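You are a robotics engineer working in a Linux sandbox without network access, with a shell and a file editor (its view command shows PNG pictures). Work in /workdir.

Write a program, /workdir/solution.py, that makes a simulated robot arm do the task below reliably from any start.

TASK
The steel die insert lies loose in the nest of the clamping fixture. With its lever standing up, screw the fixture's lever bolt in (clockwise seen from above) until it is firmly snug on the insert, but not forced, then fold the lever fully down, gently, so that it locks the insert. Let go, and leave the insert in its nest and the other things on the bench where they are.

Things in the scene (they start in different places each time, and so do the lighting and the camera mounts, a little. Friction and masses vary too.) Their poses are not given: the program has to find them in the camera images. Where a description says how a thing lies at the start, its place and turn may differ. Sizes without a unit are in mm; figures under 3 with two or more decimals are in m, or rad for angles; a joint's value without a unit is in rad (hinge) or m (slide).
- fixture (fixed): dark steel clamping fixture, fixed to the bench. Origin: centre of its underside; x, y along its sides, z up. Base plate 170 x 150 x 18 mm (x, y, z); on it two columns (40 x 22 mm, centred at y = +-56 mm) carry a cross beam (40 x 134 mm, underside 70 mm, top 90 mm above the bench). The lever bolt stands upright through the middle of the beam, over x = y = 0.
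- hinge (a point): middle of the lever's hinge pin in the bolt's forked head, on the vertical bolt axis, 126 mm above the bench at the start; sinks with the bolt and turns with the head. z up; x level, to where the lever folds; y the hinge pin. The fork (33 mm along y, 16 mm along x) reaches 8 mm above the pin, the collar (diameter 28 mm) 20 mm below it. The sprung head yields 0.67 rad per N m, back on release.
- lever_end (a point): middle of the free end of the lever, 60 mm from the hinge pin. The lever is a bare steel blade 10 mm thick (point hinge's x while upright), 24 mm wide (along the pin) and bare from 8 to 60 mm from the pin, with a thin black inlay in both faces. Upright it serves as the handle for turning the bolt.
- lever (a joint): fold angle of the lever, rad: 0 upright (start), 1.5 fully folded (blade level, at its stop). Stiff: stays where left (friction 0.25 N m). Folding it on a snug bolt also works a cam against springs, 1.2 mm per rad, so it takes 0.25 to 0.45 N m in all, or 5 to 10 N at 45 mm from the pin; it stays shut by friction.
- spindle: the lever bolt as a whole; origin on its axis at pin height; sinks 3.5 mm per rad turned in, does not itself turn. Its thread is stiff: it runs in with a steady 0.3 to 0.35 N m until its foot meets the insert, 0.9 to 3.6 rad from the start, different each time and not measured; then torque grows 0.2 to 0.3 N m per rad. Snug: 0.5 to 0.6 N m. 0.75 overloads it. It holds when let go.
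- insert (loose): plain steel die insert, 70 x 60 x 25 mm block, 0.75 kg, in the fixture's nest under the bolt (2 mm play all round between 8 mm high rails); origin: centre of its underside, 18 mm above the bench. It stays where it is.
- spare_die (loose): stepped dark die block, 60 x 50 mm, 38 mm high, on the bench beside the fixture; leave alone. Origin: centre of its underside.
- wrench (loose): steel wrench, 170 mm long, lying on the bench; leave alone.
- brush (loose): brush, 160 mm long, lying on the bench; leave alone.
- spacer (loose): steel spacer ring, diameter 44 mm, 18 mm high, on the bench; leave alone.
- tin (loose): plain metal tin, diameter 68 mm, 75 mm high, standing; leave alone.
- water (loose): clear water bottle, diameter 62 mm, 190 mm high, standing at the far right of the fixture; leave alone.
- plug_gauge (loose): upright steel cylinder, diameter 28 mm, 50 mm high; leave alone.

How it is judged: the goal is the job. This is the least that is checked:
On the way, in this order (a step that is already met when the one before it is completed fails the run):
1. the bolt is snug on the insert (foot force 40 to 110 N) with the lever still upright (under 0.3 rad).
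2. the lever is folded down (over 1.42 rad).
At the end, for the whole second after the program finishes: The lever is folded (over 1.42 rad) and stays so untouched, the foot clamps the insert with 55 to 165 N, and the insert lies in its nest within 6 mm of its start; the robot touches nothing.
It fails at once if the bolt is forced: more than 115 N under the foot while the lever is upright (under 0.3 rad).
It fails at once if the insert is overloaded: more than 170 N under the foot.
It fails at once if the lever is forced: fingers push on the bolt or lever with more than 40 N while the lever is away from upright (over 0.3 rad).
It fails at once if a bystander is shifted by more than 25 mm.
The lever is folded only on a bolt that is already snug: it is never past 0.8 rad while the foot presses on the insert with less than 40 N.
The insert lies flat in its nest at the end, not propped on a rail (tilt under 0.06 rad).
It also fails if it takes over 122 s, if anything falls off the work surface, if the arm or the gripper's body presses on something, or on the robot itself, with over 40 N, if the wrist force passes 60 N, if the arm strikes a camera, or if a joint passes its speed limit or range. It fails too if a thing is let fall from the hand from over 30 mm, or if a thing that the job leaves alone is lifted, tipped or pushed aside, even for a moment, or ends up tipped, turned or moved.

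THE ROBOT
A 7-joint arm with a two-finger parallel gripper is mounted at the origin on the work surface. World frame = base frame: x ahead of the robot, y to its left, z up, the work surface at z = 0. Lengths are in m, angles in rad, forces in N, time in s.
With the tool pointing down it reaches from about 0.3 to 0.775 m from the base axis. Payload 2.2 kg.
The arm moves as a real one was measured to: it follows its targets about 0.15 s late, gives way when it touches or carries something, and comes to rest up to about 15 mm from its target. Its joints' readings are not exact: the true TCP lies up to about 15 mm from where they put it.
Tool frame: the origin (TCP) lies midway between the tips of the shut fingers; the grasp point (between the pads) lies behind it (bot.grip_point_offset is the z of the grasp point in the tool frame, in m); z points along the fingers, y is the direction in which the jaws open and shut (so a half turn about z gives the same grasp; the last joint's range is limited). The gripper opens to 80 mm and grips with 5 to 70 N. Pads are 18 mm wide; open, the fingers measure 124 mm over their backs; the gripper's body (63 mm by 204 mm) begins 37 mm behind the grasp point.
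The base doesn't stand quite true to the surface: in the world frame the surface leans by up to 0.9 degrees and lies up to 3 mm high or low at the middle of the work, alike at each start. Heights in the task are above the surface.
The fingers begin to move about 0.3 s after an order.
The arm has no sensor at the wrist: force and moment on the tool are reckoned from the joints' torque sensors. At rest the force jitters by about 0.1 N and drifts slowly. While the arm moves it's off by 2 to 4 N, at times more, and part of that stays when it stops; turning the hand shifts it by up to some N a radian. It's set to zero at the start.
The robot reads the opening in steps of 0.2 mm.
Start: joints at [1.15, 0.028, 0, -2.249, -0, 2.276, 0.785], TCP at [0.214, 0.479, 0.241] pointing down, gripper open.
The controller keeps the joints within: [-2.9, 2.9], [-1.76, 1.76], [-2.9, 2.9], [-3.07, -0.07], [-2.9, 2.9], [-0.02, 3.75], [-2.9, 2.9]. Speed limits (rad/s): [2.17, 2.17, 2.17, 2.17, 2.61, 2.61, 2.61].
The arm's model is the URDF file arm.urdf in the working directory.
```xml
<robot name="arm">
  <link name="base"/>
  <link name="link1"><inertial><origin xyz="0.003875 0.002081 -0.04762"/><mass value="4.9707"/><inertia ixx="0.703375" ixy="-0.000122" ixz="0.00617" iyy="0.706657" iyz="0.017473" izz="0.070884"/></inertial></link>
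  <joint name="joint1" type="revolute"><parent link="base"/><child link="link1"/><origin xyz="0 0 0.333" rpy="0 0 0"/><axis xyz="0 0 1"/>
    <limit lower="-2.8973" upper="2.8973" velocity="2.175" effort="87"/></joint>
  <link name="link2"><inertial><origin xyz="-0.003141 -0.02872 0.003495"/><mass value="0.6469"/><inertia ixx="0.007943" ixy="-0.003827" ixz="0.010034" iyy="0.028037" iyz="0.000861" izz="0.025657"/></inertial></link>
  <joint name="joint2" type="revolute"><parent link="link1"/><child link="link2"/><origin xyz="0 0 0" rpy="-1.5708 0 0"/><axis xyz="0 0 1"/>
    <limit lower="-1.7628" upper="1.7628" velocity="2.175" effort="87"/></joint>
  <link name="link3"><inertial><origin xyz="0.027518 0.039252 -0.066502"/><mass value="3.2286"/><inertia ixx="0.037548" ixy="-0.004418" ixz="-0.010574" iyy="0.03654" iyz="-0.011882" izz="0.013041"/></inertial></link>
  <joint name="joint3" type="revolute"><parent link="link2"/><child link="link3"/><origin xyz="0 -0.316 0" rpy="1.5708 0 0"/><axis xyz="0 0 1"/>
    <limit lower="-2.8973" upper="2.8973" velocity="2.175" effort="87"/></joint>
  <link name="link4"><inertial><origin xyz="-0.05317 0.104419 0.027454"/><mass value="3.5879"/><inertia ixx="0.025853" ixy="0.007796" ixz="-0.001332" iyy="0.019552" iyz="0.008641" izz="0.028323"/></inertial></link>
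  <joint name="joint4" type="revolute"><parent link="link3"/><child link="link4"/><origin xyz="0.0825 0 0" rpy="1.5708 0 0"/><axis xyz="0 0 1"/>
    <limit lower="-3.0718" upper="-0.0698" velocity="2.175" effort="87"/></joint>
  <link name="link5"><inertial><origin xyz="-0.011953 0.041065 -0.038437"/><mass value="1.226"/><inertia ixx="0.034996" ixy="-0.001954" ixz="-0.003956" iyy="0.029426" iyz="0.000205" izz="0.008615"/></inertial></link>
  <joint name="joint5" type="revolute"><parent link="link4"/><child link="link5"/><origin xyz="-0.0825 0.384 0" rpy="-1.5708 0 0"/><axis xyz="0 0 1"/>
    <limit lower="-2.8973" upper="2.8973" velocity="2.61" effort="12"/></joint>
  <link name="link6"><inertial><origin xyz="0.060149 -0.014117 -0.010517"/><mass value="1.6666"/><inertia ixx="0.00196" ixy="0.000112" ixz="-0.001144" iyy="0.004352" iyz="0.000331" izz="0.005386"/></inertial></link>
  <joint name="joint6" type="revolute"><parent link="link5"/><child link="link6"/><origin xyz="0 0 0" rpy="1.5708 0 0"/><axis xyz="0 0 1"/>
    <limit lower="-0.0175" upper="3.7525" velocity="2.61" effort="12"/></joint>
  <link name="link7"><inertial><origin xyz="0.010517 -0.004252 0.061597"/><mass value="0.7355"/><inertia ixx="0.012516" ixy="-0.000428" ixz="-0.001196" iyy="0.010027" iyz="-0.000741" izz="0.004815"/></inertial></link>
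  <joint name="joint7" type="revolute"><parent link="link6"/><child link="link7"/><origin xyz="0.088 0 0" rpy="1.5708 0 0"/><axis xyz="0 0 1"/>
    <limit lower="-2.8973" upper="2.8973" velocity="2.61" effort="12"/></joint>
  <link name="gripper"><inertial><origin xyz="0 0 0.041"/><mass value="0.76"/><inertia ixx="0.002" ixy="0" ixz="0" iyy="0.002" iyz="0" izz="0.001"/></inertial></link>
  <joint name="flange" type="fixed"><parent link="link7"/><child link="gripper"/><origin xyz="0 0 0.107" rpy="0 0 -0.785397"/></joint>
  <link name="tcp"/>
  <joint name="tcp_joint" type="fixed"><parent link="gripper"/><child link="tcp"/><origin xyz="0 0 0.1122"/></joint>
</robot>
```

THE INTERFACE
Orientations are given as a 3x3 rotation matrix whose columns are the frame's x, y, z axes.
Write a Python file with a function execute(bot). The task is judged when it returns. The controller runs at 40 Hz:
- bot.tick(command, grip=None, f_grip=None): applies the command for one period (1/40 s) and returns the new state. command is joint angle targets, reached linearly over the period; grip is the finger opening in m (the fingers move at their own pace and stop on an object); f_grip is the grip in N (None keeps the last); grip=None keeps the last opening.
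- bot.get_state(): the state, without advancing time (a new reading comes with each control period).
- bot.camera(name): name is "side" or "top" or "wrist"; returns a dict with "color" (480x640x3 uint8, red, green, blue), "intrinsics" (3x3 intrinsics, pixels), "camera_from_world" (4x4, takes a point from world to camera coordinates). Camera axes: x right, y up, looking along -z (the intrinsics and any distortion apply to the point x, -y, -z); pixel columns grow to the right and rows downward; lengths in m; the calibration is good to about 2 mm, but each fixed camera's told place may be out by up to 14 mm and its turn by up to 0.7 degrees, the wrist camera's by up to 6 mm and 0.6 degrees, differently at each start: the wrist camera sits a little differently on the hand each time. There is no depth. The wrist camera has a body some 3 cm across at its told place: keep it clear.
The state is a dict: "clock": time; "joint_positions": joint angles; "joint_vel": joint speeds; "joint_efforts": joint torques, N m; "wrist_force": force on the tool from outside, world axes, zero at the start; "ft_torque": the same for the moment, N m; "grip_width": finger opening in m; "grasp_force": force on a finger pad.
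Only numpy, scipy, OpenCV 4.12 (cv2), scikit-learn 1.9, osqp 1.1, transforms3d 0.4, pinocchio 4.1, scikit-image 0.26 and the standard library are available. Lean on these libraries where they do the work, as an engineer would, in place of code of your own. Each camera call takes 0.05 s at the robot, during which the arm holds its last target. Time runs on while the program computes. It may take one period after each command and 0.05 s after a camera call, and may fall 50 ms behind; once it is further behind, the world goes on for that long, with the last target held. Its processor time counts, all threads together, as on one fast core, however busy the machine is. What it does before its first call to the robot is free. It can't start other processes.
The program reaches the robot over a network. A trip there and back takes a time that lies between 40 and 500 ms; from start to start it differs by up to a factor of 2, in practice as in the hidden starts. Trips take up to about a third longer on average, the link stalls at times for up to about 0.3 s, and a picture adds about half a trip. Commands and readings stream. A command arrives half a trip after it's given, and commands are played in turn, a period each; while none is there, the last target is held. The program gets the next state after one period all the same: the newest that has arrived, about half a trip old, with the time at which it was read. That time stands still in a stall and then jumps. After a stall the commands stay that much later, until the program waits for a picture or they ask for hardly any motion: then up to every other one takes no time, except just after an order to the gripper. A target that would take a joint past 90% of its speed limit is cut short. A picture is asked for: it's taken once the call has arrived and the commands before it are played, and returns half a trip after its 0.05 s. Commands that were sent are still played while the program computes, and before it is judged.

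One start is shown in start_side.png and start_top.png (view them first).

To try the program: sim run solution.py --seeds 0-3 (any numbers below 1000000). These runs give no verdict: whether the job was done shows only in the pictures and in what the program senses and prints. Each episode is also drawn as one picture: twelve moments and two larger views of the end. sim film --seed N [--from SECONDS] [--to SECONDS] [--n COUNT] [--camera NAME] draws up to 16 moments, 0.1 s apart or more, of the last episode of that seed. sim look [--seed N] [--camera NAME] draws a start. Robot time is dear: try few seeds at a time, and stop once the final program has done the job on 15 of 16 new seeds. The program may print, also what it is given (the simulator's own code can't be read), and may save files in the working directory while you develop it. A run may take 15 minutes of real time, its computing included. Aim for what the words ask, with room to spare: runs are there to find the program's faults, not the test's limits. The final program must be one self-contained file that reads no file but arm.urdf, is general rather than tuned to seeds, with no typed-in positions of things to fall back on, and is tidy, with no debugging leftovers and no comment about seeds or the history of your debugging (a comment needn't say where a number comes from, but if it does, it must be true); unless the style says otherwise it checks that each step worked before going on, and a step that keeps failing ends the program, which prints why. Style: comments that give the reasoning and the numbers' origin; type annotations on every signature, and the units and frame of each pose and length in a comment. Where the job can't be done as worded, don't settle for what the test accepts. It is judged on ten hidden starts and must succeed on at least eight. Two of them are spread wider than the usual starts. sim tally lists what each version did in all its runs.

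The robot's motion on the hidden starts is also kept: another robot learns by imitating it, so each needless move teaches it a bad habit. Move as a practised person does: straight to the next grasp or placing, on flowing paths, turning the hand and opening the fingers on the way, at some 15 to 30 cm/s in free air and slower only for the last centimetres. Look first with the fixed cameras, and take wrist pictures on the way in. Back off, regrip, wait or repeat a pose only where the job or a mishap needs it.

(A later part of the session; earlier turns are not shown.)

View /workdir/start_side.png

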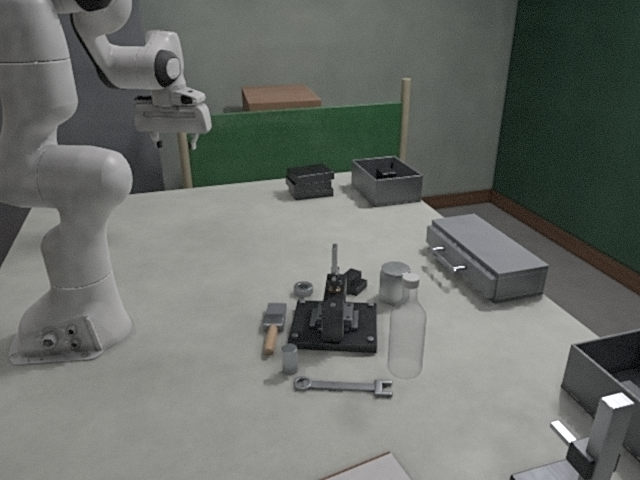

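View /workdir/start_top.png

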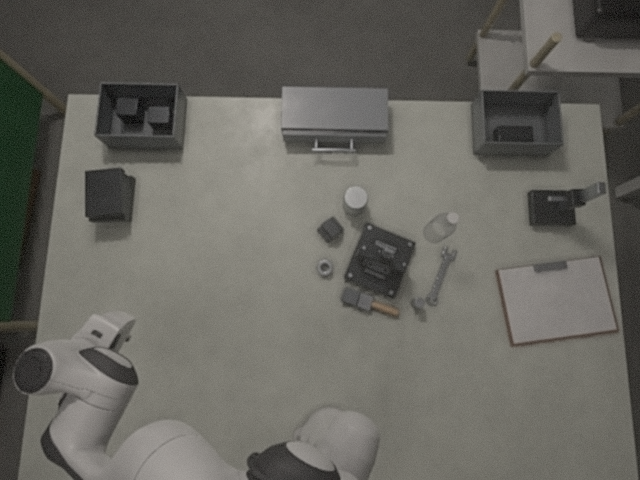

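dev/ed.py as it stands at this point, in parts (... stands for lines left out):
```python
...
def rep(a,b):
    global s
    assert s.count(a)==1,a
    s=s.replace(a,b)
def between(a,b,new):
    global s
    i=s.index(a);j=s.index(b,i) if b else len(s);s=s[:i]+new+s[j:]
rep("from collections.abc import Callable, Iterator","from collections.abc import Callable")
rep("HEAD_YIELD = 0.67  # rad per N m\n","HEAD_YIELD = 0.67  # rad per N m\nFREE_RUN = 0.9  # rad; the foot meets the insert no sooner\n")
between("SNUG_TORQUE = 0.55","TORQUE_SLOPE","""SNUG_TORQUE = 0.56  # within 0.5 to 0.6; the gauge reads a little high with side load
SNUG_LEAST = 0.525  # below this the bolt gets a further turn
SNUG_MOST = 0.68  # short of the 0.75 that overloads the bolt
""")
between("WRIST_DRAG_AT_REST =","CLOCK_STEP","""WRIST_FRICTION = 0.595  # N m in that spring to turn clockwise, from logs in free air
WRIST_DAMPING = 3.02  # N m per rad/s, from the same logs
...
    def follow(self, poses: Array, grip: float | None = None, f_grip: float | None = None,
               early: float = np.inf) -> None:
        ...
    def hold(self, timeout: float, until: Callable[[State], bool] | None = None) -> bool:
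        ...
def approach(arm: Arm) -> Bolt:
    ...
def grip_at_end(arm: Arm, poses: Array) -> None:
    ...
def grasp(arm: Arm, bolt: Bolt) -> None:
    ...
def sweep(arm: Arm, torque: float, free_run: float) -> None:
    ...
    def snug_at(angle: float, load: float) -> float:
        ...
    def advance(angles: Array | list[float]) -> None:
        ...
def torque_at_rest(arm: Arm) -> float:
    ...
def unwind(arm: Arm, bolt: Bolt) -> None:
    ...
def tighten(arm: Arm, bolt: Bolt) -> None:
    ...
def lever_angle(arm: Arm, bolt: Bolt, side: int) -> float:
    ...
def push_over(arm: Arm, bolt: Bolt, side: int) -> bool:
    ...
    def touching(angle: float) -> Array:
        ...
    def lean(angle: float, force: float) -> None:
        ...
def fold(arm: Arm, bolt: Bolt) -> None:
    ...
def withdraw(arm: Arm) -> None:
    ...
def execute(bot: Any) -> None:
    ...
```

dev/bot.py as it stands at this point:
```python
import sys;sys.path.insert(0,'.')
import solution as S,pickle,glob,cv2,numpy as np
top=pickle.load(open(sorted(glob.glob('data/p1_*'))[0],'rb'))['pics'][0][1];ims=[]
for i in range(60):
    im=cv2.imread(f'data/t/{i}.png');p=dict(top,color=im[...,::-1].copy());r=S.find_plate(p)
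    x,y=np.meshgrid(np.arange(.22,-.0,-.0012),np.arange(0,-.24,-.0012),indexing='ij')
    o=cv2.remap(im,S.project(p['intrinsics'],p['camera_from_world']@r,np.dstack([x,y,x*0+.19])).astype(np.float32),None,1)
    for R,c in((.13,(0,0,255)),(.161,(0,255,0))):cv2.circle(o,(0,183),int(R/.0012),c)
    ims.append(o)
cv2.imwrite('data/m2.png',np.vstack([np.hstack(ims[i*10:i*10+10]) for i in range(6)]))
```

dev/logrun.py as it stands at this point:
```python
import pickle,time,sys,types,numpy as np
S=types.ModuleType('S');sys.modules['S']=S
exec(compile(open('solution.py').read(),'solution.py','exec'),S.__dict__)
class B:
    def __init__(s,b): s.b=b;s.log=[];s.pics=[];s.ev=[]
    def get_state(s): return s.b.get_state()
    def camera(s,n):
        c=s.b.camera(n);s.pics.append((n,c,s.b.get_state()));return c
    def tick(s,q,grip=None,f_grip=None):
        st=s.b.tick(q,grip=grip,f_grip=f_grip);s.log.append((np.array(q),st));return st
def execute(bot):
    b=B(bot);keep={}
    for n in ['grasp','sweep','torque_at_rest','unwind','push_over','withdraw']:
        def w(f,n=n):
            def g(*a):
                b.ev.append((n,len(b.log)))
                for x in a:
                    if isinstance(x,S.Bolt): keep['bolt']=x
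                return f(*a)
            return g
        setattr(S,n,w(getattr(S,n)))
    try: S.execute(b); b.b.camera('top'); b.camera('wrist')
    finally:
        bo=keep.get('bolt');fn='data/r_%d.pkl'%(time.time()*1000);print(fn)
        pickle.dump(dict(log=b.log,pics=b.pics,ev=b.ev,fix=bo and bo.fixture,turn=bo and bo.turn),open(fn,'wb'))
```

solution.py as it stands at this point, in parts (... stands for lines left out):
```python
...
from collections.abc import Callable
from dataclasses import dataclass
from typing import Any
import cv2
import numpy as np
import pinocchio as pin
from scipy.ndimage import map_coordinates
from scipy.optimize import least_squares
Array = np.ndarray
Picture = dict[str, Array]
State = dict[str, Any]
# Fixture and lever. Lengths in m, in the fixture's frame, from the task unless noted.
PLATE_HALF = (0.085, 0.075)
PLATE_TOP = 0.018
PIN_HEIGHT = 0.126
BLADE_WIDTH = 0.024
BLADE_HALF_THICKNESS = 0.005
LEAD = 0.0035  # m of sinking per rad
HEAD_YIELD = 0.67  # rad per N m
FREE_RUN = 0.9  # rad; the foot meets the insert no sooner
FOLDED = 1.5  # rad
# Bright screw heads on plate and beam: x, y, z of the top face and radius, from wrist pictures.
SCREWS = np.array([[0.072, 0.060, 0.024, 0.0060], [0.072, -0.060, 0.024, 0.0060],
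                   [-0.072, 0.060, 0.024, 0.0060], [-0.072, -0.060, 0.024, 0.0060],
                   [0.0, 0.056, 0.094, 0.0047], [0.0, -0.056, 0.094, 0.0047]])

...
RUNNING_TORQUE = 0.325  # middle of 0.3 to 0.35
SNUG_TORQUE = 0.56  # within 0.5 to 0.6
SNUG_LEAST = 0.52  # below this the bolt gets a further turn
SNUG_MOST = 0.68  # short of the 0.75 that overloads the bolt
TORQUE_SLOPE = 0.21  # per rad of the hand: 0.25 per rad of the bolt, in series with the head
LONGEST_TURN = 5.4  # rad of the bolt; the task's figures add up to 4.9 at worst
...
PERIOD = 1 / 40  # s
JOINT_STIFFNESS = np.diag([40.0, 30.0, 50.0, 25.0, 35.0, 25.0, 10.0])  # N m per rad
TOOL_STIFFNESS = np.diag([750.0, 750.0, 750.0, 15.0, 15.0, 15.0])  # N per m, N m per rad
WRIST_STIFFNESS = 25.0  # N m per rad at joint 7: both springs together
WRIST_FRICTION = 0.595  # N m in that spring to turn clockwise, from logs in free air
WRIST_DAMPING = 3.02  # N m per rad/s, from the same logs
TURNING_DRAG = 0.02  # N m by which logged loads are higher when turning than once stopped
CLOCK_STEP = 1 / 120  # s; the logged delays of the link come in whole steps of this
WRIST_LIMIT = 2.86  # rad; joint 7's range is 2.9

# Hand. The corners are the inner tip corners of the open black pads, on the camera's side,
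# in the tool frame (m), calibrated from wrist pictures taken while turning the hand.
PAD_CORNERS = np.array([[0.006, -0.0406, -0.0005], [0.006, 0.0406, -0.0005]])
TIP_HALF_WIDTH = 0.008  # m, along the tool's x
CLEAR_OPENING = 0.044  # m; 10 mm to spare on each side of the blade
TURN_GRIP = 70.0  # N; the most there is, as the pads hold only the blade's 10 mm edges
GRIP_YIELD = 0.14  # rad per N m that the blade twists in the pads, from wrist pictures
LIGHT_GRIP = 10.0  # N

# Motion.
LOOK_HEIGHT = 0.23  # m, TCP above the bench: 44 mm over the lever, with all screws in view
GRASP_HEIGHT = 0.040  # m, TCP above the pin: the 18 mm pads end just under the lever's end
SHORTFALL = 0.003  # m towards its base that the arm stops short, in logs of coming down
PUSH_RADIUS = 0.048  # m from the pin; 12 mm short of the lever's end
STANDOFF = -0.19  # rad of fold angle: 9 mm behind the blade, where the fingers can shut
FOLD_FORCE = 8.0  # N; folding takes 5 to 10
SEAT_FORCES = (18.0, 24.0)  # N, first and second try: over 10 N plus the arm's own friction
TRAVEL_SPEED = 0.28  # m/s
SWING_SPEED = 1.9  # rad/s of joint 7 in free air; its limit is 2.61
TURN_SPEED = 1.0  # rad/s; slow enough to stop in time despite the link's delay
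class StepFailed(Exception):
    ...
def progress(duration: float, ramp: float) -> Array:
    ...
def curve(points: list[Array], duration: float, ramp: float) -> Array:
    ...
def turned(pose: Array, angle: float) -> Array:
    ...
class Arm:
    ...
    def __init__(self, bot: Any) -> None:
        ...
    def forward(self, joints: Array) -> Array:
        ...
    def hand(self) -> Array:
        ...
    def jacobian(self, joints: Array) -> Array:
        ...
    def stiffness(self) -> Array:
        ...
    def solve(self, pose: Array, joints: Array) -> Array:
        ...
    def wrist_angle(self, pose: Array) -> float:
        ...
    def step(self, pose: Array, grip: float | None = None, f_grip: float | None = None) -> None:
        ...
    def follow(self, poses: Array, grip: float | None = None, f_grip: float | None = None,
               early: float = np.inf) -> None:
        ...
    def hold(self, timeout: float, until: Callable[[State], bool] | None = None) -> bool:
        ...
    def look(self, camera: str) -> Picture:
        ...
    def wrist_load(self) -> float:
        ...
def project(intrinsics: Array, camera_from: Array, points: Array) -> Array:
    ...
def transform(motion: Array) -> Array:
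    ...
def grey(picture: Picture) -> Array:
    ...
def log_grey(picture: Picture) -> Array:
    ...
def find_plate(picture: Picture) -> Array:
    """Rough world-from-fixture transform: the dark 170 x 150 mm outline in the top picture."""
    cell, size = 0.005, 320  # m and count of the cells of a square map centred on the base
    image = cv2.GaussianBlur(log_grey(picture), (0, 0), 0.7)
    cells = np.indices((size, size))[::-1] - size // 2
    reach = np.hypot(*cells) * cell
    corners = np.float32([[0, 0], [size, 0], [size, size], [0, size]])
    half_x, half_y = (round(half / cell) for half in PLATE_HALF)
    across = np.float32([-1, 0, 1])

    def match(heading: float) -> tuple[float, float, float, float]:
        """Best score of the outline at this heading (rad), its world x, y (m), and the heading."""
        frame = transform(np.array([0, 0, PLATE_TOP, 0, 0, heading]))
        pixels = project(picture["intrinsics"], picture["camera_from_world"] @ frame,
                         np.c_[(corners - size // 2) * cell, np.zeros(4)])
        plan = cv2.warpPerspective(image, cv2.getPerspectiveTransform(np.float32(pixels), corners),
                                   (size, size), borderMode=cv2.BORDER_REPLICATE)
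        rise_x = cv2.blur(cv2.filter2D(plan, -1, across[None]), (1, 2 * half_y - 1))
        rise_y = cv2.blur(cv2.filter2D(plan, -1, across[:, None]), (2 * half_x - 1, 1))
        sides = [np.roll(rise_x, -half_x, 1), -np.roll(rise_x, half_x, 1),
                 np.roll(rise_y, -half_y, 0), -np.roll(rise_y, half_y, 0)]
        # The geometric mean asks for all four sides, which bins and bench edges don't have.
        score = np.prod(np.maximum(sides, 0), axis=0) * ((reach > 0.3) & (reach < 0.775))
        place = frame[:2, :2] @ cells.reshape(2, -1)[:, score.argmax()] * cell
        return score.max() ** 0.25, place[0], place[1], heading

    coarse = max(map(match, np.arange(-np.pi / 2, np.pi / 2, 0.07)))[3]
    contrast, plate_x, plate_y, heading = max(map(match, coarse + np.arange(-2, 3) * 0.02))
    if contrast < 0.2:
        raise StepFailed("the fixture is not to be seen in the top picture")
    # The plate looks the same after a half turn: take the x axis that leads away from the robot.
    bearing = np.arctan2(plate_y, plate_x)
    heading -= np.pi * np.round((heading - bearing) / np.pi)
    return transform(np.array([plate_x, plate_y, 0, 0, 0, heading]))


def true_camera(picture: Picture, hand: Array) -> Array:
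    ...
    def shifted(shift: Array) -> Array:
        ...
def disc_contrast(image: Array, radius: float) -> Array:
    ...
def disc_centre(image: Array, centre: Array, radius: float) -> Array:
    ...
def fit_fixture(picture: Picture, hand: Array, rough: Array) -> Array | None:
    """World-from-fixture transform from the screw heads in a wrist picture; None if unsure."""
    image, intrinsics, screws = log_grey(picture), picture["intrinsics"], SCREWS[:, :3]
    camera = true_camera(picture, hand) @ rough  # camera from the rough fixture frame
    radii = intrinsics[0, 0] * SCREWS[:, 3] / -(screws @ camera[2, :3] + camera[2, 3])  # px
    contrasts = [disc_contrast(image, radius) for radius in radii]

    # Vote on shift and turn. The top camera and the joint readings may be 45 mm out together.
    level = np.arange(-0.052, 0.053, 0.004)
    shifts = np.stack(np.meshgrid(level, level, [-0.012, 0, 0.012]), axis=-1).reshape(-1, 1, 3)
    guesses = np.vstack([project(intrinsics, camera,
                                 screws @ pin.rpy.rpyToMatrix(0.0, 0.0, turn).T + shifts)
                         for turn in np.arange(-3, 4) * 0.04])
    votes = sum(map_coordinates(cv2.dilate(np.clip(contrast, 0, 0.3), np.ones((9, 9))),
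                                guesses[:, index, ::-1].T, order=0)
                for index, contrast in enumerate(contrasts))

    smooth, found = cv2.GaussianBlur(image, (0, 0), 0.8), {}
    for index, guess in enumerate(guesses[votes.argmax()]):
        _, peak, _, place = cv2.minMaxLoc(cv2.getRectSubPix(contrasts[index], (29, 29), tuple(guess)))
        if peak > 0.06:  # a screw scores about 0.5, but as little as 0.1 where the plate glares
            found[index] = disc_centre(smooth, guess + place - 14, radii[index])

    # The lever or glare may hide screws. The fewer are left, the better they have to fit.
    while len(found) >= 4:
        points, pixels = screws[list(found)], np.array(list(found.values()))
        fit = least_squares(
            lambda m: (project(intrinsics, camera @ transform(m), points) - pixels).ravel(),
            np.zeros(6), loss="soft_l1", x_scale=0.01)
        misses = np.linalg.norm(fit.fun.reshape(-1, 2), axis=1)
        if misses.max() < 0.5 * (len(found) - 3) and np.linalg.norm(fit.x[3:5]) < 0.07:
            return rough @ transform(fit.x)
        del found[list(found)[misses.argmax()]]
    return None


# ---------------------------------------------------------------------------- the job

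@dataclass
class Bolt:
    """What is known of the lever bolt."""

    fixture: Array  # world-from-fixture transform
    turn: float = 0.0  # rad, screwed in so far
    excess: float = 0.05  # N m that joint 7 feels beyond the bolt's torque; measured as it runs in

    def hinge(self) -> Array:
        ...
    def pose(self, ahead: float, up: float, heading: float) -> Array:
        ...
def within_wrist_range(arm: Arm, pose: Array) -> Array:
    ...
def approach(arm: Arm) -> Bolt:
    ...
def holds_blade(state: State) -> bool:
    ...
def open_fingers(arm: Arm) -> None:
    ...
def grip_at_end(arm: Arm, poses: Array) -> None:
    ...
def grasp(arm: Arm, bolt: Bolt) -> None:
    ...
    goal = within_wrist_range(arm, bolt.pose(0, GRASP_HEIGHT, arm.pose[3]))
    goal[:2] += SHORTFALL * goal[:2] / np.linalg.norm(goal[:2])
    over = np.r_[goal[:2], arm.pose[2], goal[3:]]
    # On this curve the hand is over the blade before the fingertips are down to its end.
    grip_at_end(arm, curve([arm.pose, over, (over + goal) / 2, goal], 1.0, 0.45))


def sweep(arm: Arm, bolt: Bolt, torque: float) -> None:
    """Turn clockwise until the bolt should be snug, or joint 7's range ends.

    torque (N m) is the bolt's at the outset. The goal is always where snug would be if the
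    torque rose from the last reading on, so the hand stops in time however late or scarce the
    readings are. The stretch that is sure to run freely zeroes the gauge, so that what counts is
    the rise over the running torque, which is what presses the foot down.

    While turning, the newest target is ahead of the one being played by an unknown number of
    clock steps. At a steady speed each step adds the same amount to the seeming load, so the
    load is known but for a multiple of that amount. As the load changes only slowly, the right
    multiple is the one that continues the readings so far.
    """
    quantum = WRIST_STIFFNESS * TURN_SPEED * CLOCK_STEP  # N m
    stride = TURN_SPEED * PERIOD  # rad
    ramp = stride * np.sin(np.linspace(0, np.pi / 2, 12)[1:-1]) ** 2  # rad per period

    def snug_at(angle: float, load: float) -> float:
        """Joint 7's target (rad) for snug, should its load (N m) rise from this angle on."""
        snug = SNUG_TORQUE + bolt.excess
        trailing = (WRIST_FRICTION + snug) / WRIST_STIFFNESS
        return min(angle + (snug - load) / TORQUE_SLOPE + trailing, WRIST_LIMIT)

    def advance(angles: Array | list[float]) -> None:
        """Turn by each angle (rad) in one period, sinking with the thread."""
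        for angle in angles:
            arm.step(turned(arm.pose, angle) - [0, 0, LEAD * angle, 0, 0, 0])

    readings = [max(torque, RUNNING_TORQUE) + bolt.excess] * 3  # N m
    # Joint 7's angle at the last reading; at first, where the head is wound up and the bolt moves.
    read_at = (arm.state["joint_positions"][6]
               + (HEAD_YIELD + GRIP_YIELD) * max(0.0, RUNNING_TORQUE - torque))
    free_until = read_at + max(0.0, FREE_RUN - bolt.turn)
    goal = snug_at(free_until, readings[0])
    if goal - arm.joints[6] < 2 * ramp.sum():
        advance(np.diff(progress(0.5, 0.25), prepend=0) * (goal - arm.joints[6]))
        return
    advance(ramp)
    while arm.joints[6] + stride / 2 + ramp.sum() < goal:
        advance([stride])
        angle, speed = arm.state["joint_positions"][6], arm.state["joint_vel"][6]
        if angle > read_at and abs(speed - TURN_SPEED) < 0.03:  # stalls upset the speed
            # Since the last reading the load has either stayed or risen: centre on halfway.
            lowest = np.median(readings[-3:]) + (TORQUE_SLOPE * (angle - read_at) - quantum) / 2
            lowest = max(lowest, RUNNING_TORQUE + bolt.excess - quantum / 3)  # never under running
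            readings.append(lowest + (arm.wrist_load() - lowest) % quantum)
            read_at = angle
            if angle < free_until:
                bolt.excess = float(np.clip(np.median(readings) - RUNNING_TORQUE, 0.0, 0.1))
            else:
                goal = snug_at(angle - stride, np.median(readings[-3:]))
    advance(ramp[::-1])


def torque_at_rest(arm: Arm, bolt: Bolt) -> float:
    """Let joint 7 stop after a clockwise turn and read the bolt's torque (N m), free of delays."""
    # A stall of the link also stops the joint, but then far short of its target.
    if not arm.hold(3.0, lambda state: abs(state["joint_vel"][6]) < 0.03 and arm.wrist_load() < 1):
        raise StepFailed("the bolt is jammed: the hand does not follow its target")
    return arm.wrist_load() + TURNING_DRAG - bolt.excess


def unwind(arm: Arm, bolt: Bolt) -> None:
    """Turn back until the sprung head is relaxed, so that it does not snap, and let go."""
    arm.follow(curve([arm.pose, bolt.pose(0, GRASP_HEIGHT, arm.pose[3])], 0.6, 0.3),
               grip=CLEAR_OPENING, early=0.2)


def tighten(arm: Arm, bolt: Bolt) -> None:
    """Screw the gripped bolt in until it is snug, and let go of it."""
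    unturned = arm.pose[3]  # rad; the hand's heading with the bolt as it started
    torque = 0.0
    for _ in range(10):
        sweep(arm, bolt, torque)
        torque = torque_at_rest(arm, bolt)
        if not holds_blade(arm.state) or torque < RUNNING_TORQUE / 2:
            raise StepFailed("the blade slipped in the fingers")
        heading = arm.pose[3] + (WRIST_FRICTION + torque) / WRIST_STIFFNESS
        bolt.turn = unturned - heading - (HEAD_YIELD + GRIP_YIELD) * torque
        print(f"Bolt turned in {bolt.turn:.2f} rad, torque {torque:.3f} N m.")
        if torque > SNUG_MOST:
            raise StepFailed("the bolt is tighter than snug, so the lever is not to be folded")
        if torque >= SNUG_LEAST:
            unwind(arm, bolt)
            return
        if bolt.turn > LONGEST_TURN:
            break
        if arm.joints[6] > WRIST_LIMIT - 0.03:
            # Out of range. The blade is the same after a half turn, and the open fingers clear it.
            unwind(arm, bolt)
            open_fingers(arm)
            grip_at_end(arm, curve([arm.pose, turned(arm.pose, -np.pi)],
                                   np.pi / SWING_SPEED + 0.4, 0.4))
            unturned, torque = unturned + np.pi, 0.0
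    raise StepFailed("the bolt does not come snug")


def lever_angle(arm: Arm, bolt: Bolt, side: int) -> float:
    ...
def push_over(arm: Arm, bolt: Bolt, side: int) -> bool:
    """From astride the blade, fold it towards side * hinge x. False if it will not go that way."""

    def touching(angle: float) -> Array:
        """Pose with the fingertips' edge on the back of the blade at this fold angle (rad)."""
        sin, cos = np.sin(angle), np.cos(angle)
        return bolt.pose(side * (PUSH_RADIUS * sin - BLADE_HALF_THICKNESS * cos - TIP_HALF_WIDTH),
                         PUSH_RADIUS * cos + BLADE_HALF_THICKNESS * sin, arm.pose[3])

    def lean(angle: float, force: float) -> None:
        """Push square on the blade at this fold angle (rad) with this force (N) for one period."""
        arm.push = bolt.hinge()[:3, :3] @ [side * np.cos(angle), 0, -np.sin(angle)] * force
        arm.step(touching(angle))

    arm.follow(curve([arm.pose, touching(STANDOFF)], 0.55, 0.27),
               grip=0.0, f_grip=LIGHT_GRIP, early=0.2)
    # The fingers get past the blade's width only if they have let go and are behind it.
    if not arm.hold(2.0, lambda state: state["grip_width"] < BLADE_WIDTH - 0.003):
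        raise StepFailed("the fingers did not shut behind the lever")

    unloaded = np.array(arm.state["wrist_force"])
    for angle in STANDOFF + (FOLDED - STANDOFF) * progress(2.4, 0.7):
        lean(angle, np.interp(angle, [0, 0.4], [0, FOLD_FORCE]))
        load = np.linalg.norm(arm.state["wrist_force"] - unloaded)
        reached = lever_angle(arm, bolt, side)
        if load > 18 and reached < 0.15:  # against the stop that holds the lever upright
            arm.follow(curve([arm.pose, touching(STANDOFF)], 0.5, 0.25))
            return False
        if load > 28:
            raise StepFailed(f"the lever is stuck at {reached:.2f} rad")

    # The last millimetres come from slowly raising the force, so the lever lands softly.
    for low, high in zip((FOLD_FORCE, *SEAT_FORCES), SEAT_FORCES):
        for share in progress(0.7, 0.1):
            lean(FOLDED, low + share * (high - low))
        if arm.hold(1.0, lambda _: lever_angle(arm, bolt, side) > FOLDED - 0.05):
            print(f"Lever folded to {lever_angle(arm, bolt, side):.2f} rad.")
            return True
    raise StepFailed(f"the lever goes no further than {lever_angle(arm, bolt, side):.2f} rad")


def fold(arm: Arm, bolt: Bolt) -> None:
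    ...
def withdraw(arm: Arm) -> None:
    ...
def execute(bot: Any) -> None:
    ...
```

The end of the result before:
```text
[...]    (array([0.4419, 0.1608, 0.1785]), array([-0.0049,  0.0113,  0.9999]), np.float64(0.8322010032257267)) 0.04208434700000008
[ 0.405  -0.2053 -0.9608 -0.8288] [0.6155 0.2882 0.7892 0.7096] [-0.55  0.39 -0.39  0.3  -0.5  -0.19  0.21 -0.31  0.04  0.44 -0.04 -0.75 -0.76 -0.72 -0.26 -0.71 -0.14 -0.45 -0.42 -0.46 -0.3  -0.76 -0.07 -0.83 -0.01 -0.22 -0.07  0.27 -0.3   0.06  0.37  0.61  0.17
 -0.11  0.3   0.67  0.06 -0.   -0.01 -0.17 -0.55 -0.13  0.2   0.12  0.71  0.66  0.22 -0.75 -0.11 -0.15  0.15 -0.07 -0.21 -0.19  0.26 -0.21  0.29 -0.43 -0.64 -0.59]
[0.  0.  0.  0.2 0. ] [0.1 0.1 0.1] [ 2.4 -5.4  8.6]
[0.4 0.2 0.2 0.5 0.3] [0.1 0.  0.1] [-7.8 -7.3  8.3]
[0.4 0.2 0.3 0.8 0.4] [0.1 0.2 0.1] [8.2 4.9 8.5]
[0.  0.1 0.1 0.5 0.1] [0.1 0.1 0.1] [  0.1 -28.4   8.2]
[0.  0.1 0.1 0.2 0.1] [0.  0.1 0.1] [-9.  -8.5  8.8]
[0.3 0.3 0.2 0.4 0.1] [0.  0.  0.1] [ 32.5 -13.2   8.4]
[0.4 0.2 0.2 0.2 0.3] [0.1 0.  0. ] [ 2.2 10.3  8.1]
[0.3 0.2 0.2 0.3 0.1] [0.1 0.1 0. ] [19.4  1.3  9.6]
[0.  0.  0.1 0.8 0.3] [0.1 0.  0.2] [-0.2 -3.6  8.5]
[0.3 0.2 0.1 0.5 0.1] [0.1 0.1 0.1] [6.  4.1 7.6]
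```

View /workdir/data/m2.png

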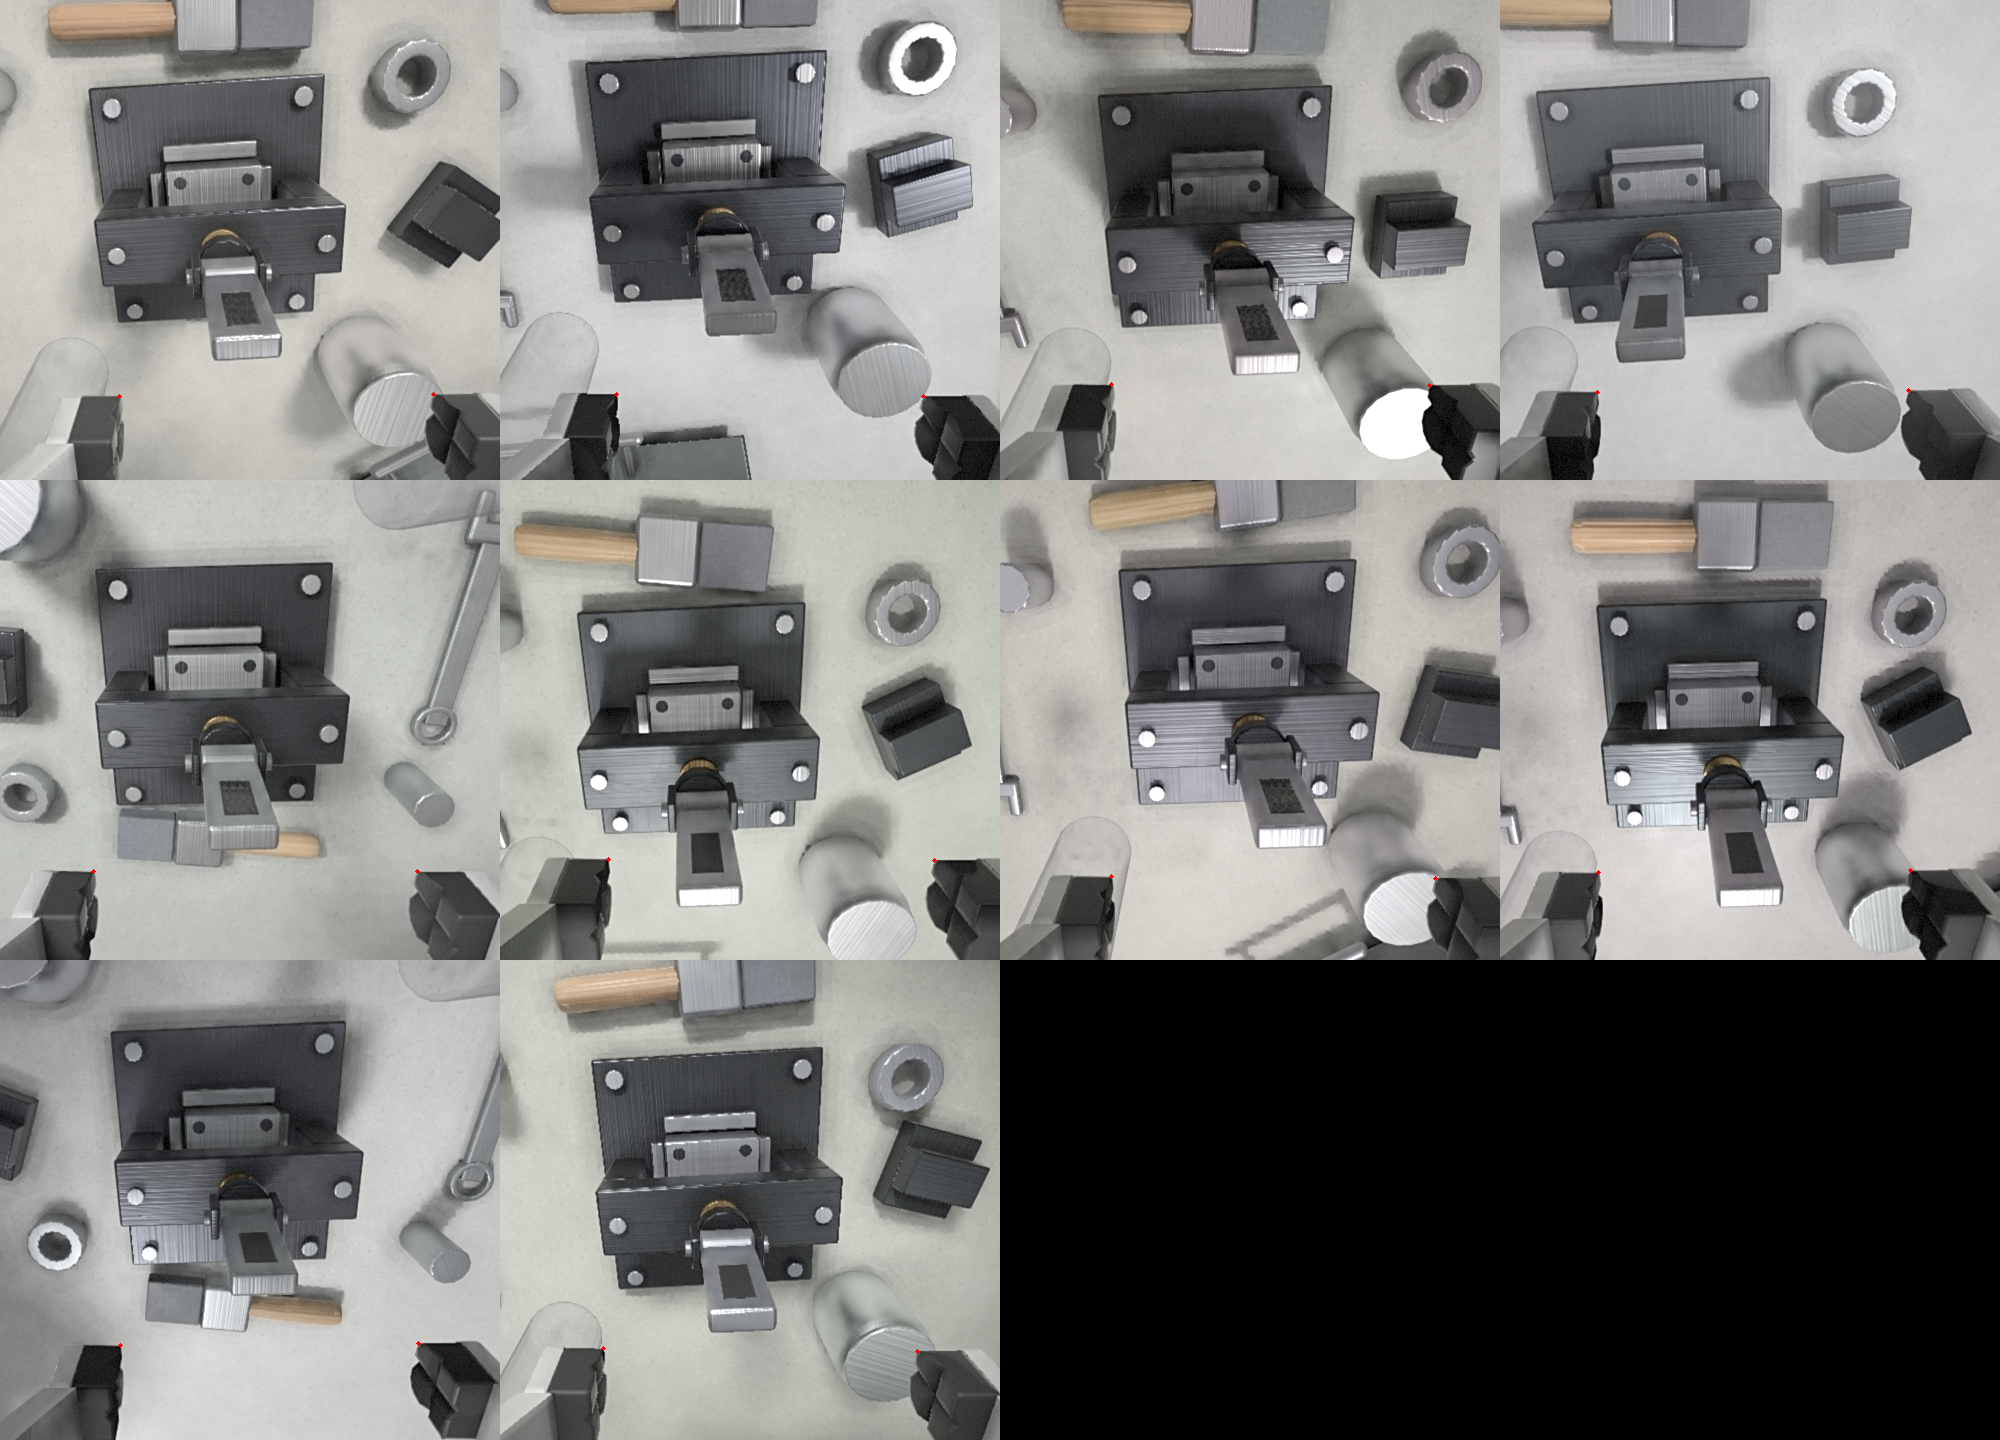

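```bash
cd /workdir; cat > dev/ed5.py <<'E'
exec(open('dev/ed.py').read().split('rep("from coll')[0])
rep("""    turn: float = 0.0  # rad, screwed in so far
""","""    turn: float = 0.0  # rad, screwed in so far
    torque: float = RUNNING_TORQUE  # N m that it takes to turn it further
""")
rep("def sweep(arm: Arm, bolt: Bolt, torque: float)","def sweep(arm: Arm, bolt: Bolt, wound: bool)")
rep('''    torque (N m) is the bolt's at the outset. The goal is always where snug would be if the
    torque rose from the last reading on, so the hand stops in time however late or scarce the
    readings are. The stretch that is sure to run freely zeroes the gauge, so that what counts is
    the rise over the running torque, which is what presses the foot down.
''','''    wound says that the sprung head is still wound up from a sweep before. The goal is always
    where snug would be if the torque rose from the last reading on, so the hand stops in time
    however late or scarce the readings are. The stretch that is sure to run freely zeroes the
    gauge: what counts is the rise over the running torque, as that presses the foot down.
''')
between("    readings = [max(torque","    free_until =","""    readings = [max(bolt.torque, RUNNING_TORQUE) + bolt.excess] * 3  # N m, on joint 7
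    # Joint 7's angle at the last reading; at first, where the bolt will begin to move.
    read_at = arm.state["joint_positions"][6] + (0.0 if wound else TWIST * bolt.torque)
""")
between("    # A stall of the link also stops","def unwind",'''
    def torque() -> float:
        """The bolt's torque (N m) by the newest state."""
        return arm.wrist_load() + TURNING_DRAG - bolt.excess

    # A stall of the link also stops the joint, short of its target: a high reading has to last.
    arm.hold(2.0, lambda state: abs(state["joint_vel"][6]) < 0.03 and torque() < SNUG_TORQUE + 0.06)
    return torque()


''')
between("    torque = 0.0\n    for _ in range(10)",'    raise StepFailed("the bolt does not come snug")','''    wound = False
    for _ in range(10):
        sweep(arm, bolt, wound)
        wound, bolt.torque = True, torque_at_rest(arm, bolt)
        if not holds_blade(arm.state) or bolt.torque < RUNNING_TORQUE / 2:
            raise StepFailed("the blade slipped in the fingers")
        heading = arm.pose[3] + (WRIST_FRICTION + bolt.torque) / WRIST_STIFFNESS
        bolt.turn = unturned - heading - TWIST * bolt.torque
        print(f"Bolt turned in {bolt.turn:.2f} rad, torque {bolt.torque:.3f} N m.")
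        if bolt.torque > SNUG_MOST:
            raise StepFailed("the bolt is jammed or too tight, so the lever is not to be folded")
        if bolt.torque >= SNUG_LEAST:
            unwind(arm, bolt)
            return
        if bolt.turn > LONGEST_TURN:
            break
        if arm.joints[6] > WRIST_LIMIT - 0.03:
            # Out of range. The blade is the same after a half turn, and the open fingers clear it.
            unwind(arm, bolt)
            open_fingers(arm)
            grip_at_end(arm, curve([arm.pose, turned(arm.pose, -np.pi)],
                                   np.pi / SWING_SPEED + 0.4, 0.4))
            unturned, wound = unturned + np.pi, False
''')
rep("HEAD_YIELD = 0.67  # rad per N m\n","TWIST = 0.67 + 0.14  # rad per N m: the sprung head, plus the blade in the pads as seen in pictures\n")
between("GRIP_YIELD =","LIGHT_GRIP","")
rep("""        score = np.prod(np.maximum(sides, 0), axis=0) * ((reach > 0.3) & (reach < 0.775))
        place = frame[:2, :2] @ cells.reshape(2, -1)[:, score.argmax()] * cell
        return score.max() ** 0.25, place[0], place[1], heading
""","""        x, y = np.tensordot(frame[:2, :2], cells, 1)
        score = np.prod(np.maximum(sides, 0), axis=0) * (reachable & (x > 0))
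        return score.max() ** 0.25, x.flat[score.argmax()], y.flat[score.argmax()], heading
""")
rep("""    cells = np.indices((size, size))[::-1] - size // 2
    reach = np.hypot(*cells) * cell
""","""    cells = (np.indices((size, size))[::-1] - size // 2) * cell  # x, y in the map's frame, m
    reachable = (np.hypot(*cells) > 0.3) & (np.hypot(*cells) < 0.775)
""")
rep("    if contrast < 0.2:\n","    if contrast < 0.15:  # the plate scores about 0.55, and half of that under glare\n")
open('solution.py','w').write(s)
E
python dev/ed5.py
sed "s/open('solution.py').read()/open('solution.py').read().replace('WRIST_LIMIT + 0.05','WRIST_LIMIT - 1.5')/" dev/logrun.py > dev/regrip.py
sim run dev/regrip.py --seeds 2; sim run dev/regrip.py --seeds 5; python dev/a3.py 2; python dev/a4.py 2; python dev/a6.py 2
for s in $(seq 60 179); do p=$(sim look --seed $s --camera top | awk '{print $2}'); mv $p data/t/$s.png; done
python - <<'E'
import solution as S,pickle,glob,cv2,numpy as np
top=pickle.load(open(sorted(glob.glob('data/p1_*'))[0],'rb'))['pics'][0][1];ims=[];o=[]
for i in range(60,180):
    im=cv2.imread(f'data/t/{i}.png');p=dict(top,color=im[...,::-1].copy());r=S.find_plate(p)
    uv=S.project(p['intrinsics'],p['camera_from_world']@r,np.array([[.085,.075,.018],[-.085,.075,.018],[-.085,-.075,.018],[.085,-.075,.018]]))
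    c=uv.mean(0).astype(int);im=cv2.resize(im[c[1]-48:c[1]+48,c[0]-48:c[0]+48],None,fx=1.4,fy=1.4);u=((uv-c+48.25)*1.4).astype(np.int32)
    cv2.polylines(im,[u],False,(0,0,255));ims.append(im);o.append([*r[:2,3],np.arctan2(r[1,0],r[0,0])-np.arctan2(r[1,3],r[0,3])])
cv2.imwrite('data/m3.png',np.vstack([np.hstack(ims[i*15:i*15+15]) for i in range(8)]));print(np.min(o,0),np.max(o,0))
E
```

View /workdir/data/m3.png

View /workdir/data/a0.png

```text
seed 2: ran (21.9 s, 0.18 s of it while the program computed)
  peaks (forces smoothed over 0.04 s; joint_speed as a share of its limit): {'wrist_N': 16.38, 'joint_speed': 0.72}
  printed:
    Bolt turned in 1.49 rad, torque 0.302 N m.
    Bolt turned in 3.24 rad, torque 0.571 N m.
    Lever folded to 1.53 rad.
    data/r_1799223596710.pkl
seed 2 drawn, picture: /workdir/pics/film_16_2.png
1 run
seed 5: ran (22.87 s, 0.23 s of it while the program computed)
  peaks (forces smoothed over 0.04 s; joint_speed as a share of its limit): {'wrist_N': 15.13, 'joint_speed': 0.72}
  printed:
    Bolt turned in 1.65 rad, torque 0.352 N m.
    Bolt turned in 2.40 rad, torque 0.563 N m.
    Lever folded to 1.51 rad.
    data/r_1799223619150.pkl
seed 5 drawn, picture: /workdir/pics/film_17_5.png
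1 run
data/r_1799223596710.pkl [('grasp', np.float64(3.26)), ('sweep', np.float64(4.88)), ('torque_at_rest', np.float64(6.91)), ('unwind', np.float64(7.43)), ('sweep', np.float64(11.16)), ('torque_at_rest', np.float64(13.65)), ('unwind', np.float64(14.2)), ('push_over', np.float64(14.8)), ('withdraw', np.float64(18.97))]
data/r_1799223619150.pkl [('grasp', np.float64(3.88)), ('sweep', np.float64(5.62)), ('torque_at_rest', np.float64(7.85)), ('unwind', np.float64(8.52)), ('sweep', np.float64(12.46)), ('torque_at_rest', np.float64(13.97)), ('unwind', np.float64(14.65)), ('push_over', np.float64(15.25)), ('withdraw', np.float64(19.6))]
data/r_1799223596710.pkl turn 3.235 seen-est -0.084
data/r_1799223619150.pkl turn 2.399 seen-est 0.028
data/r_1799223596710.pkl base 0.37 [2.814 0.327 1.634 0.595] orbit centre [-0.247 -0.476] radius 1.1 at grasp [  0.839   1.608 161.458]
data/r_1799223619150.pkl base 0.371 [2.821 0.382 0.602 0.593] orbit centre [-0.297 -0.852] radius 1.1 at grasp [  0.373   0.671 161.988]
[ 0.41926615 -0.28839635 -0.87904609] [0.62533895 0.26475262 0.91252836]
```

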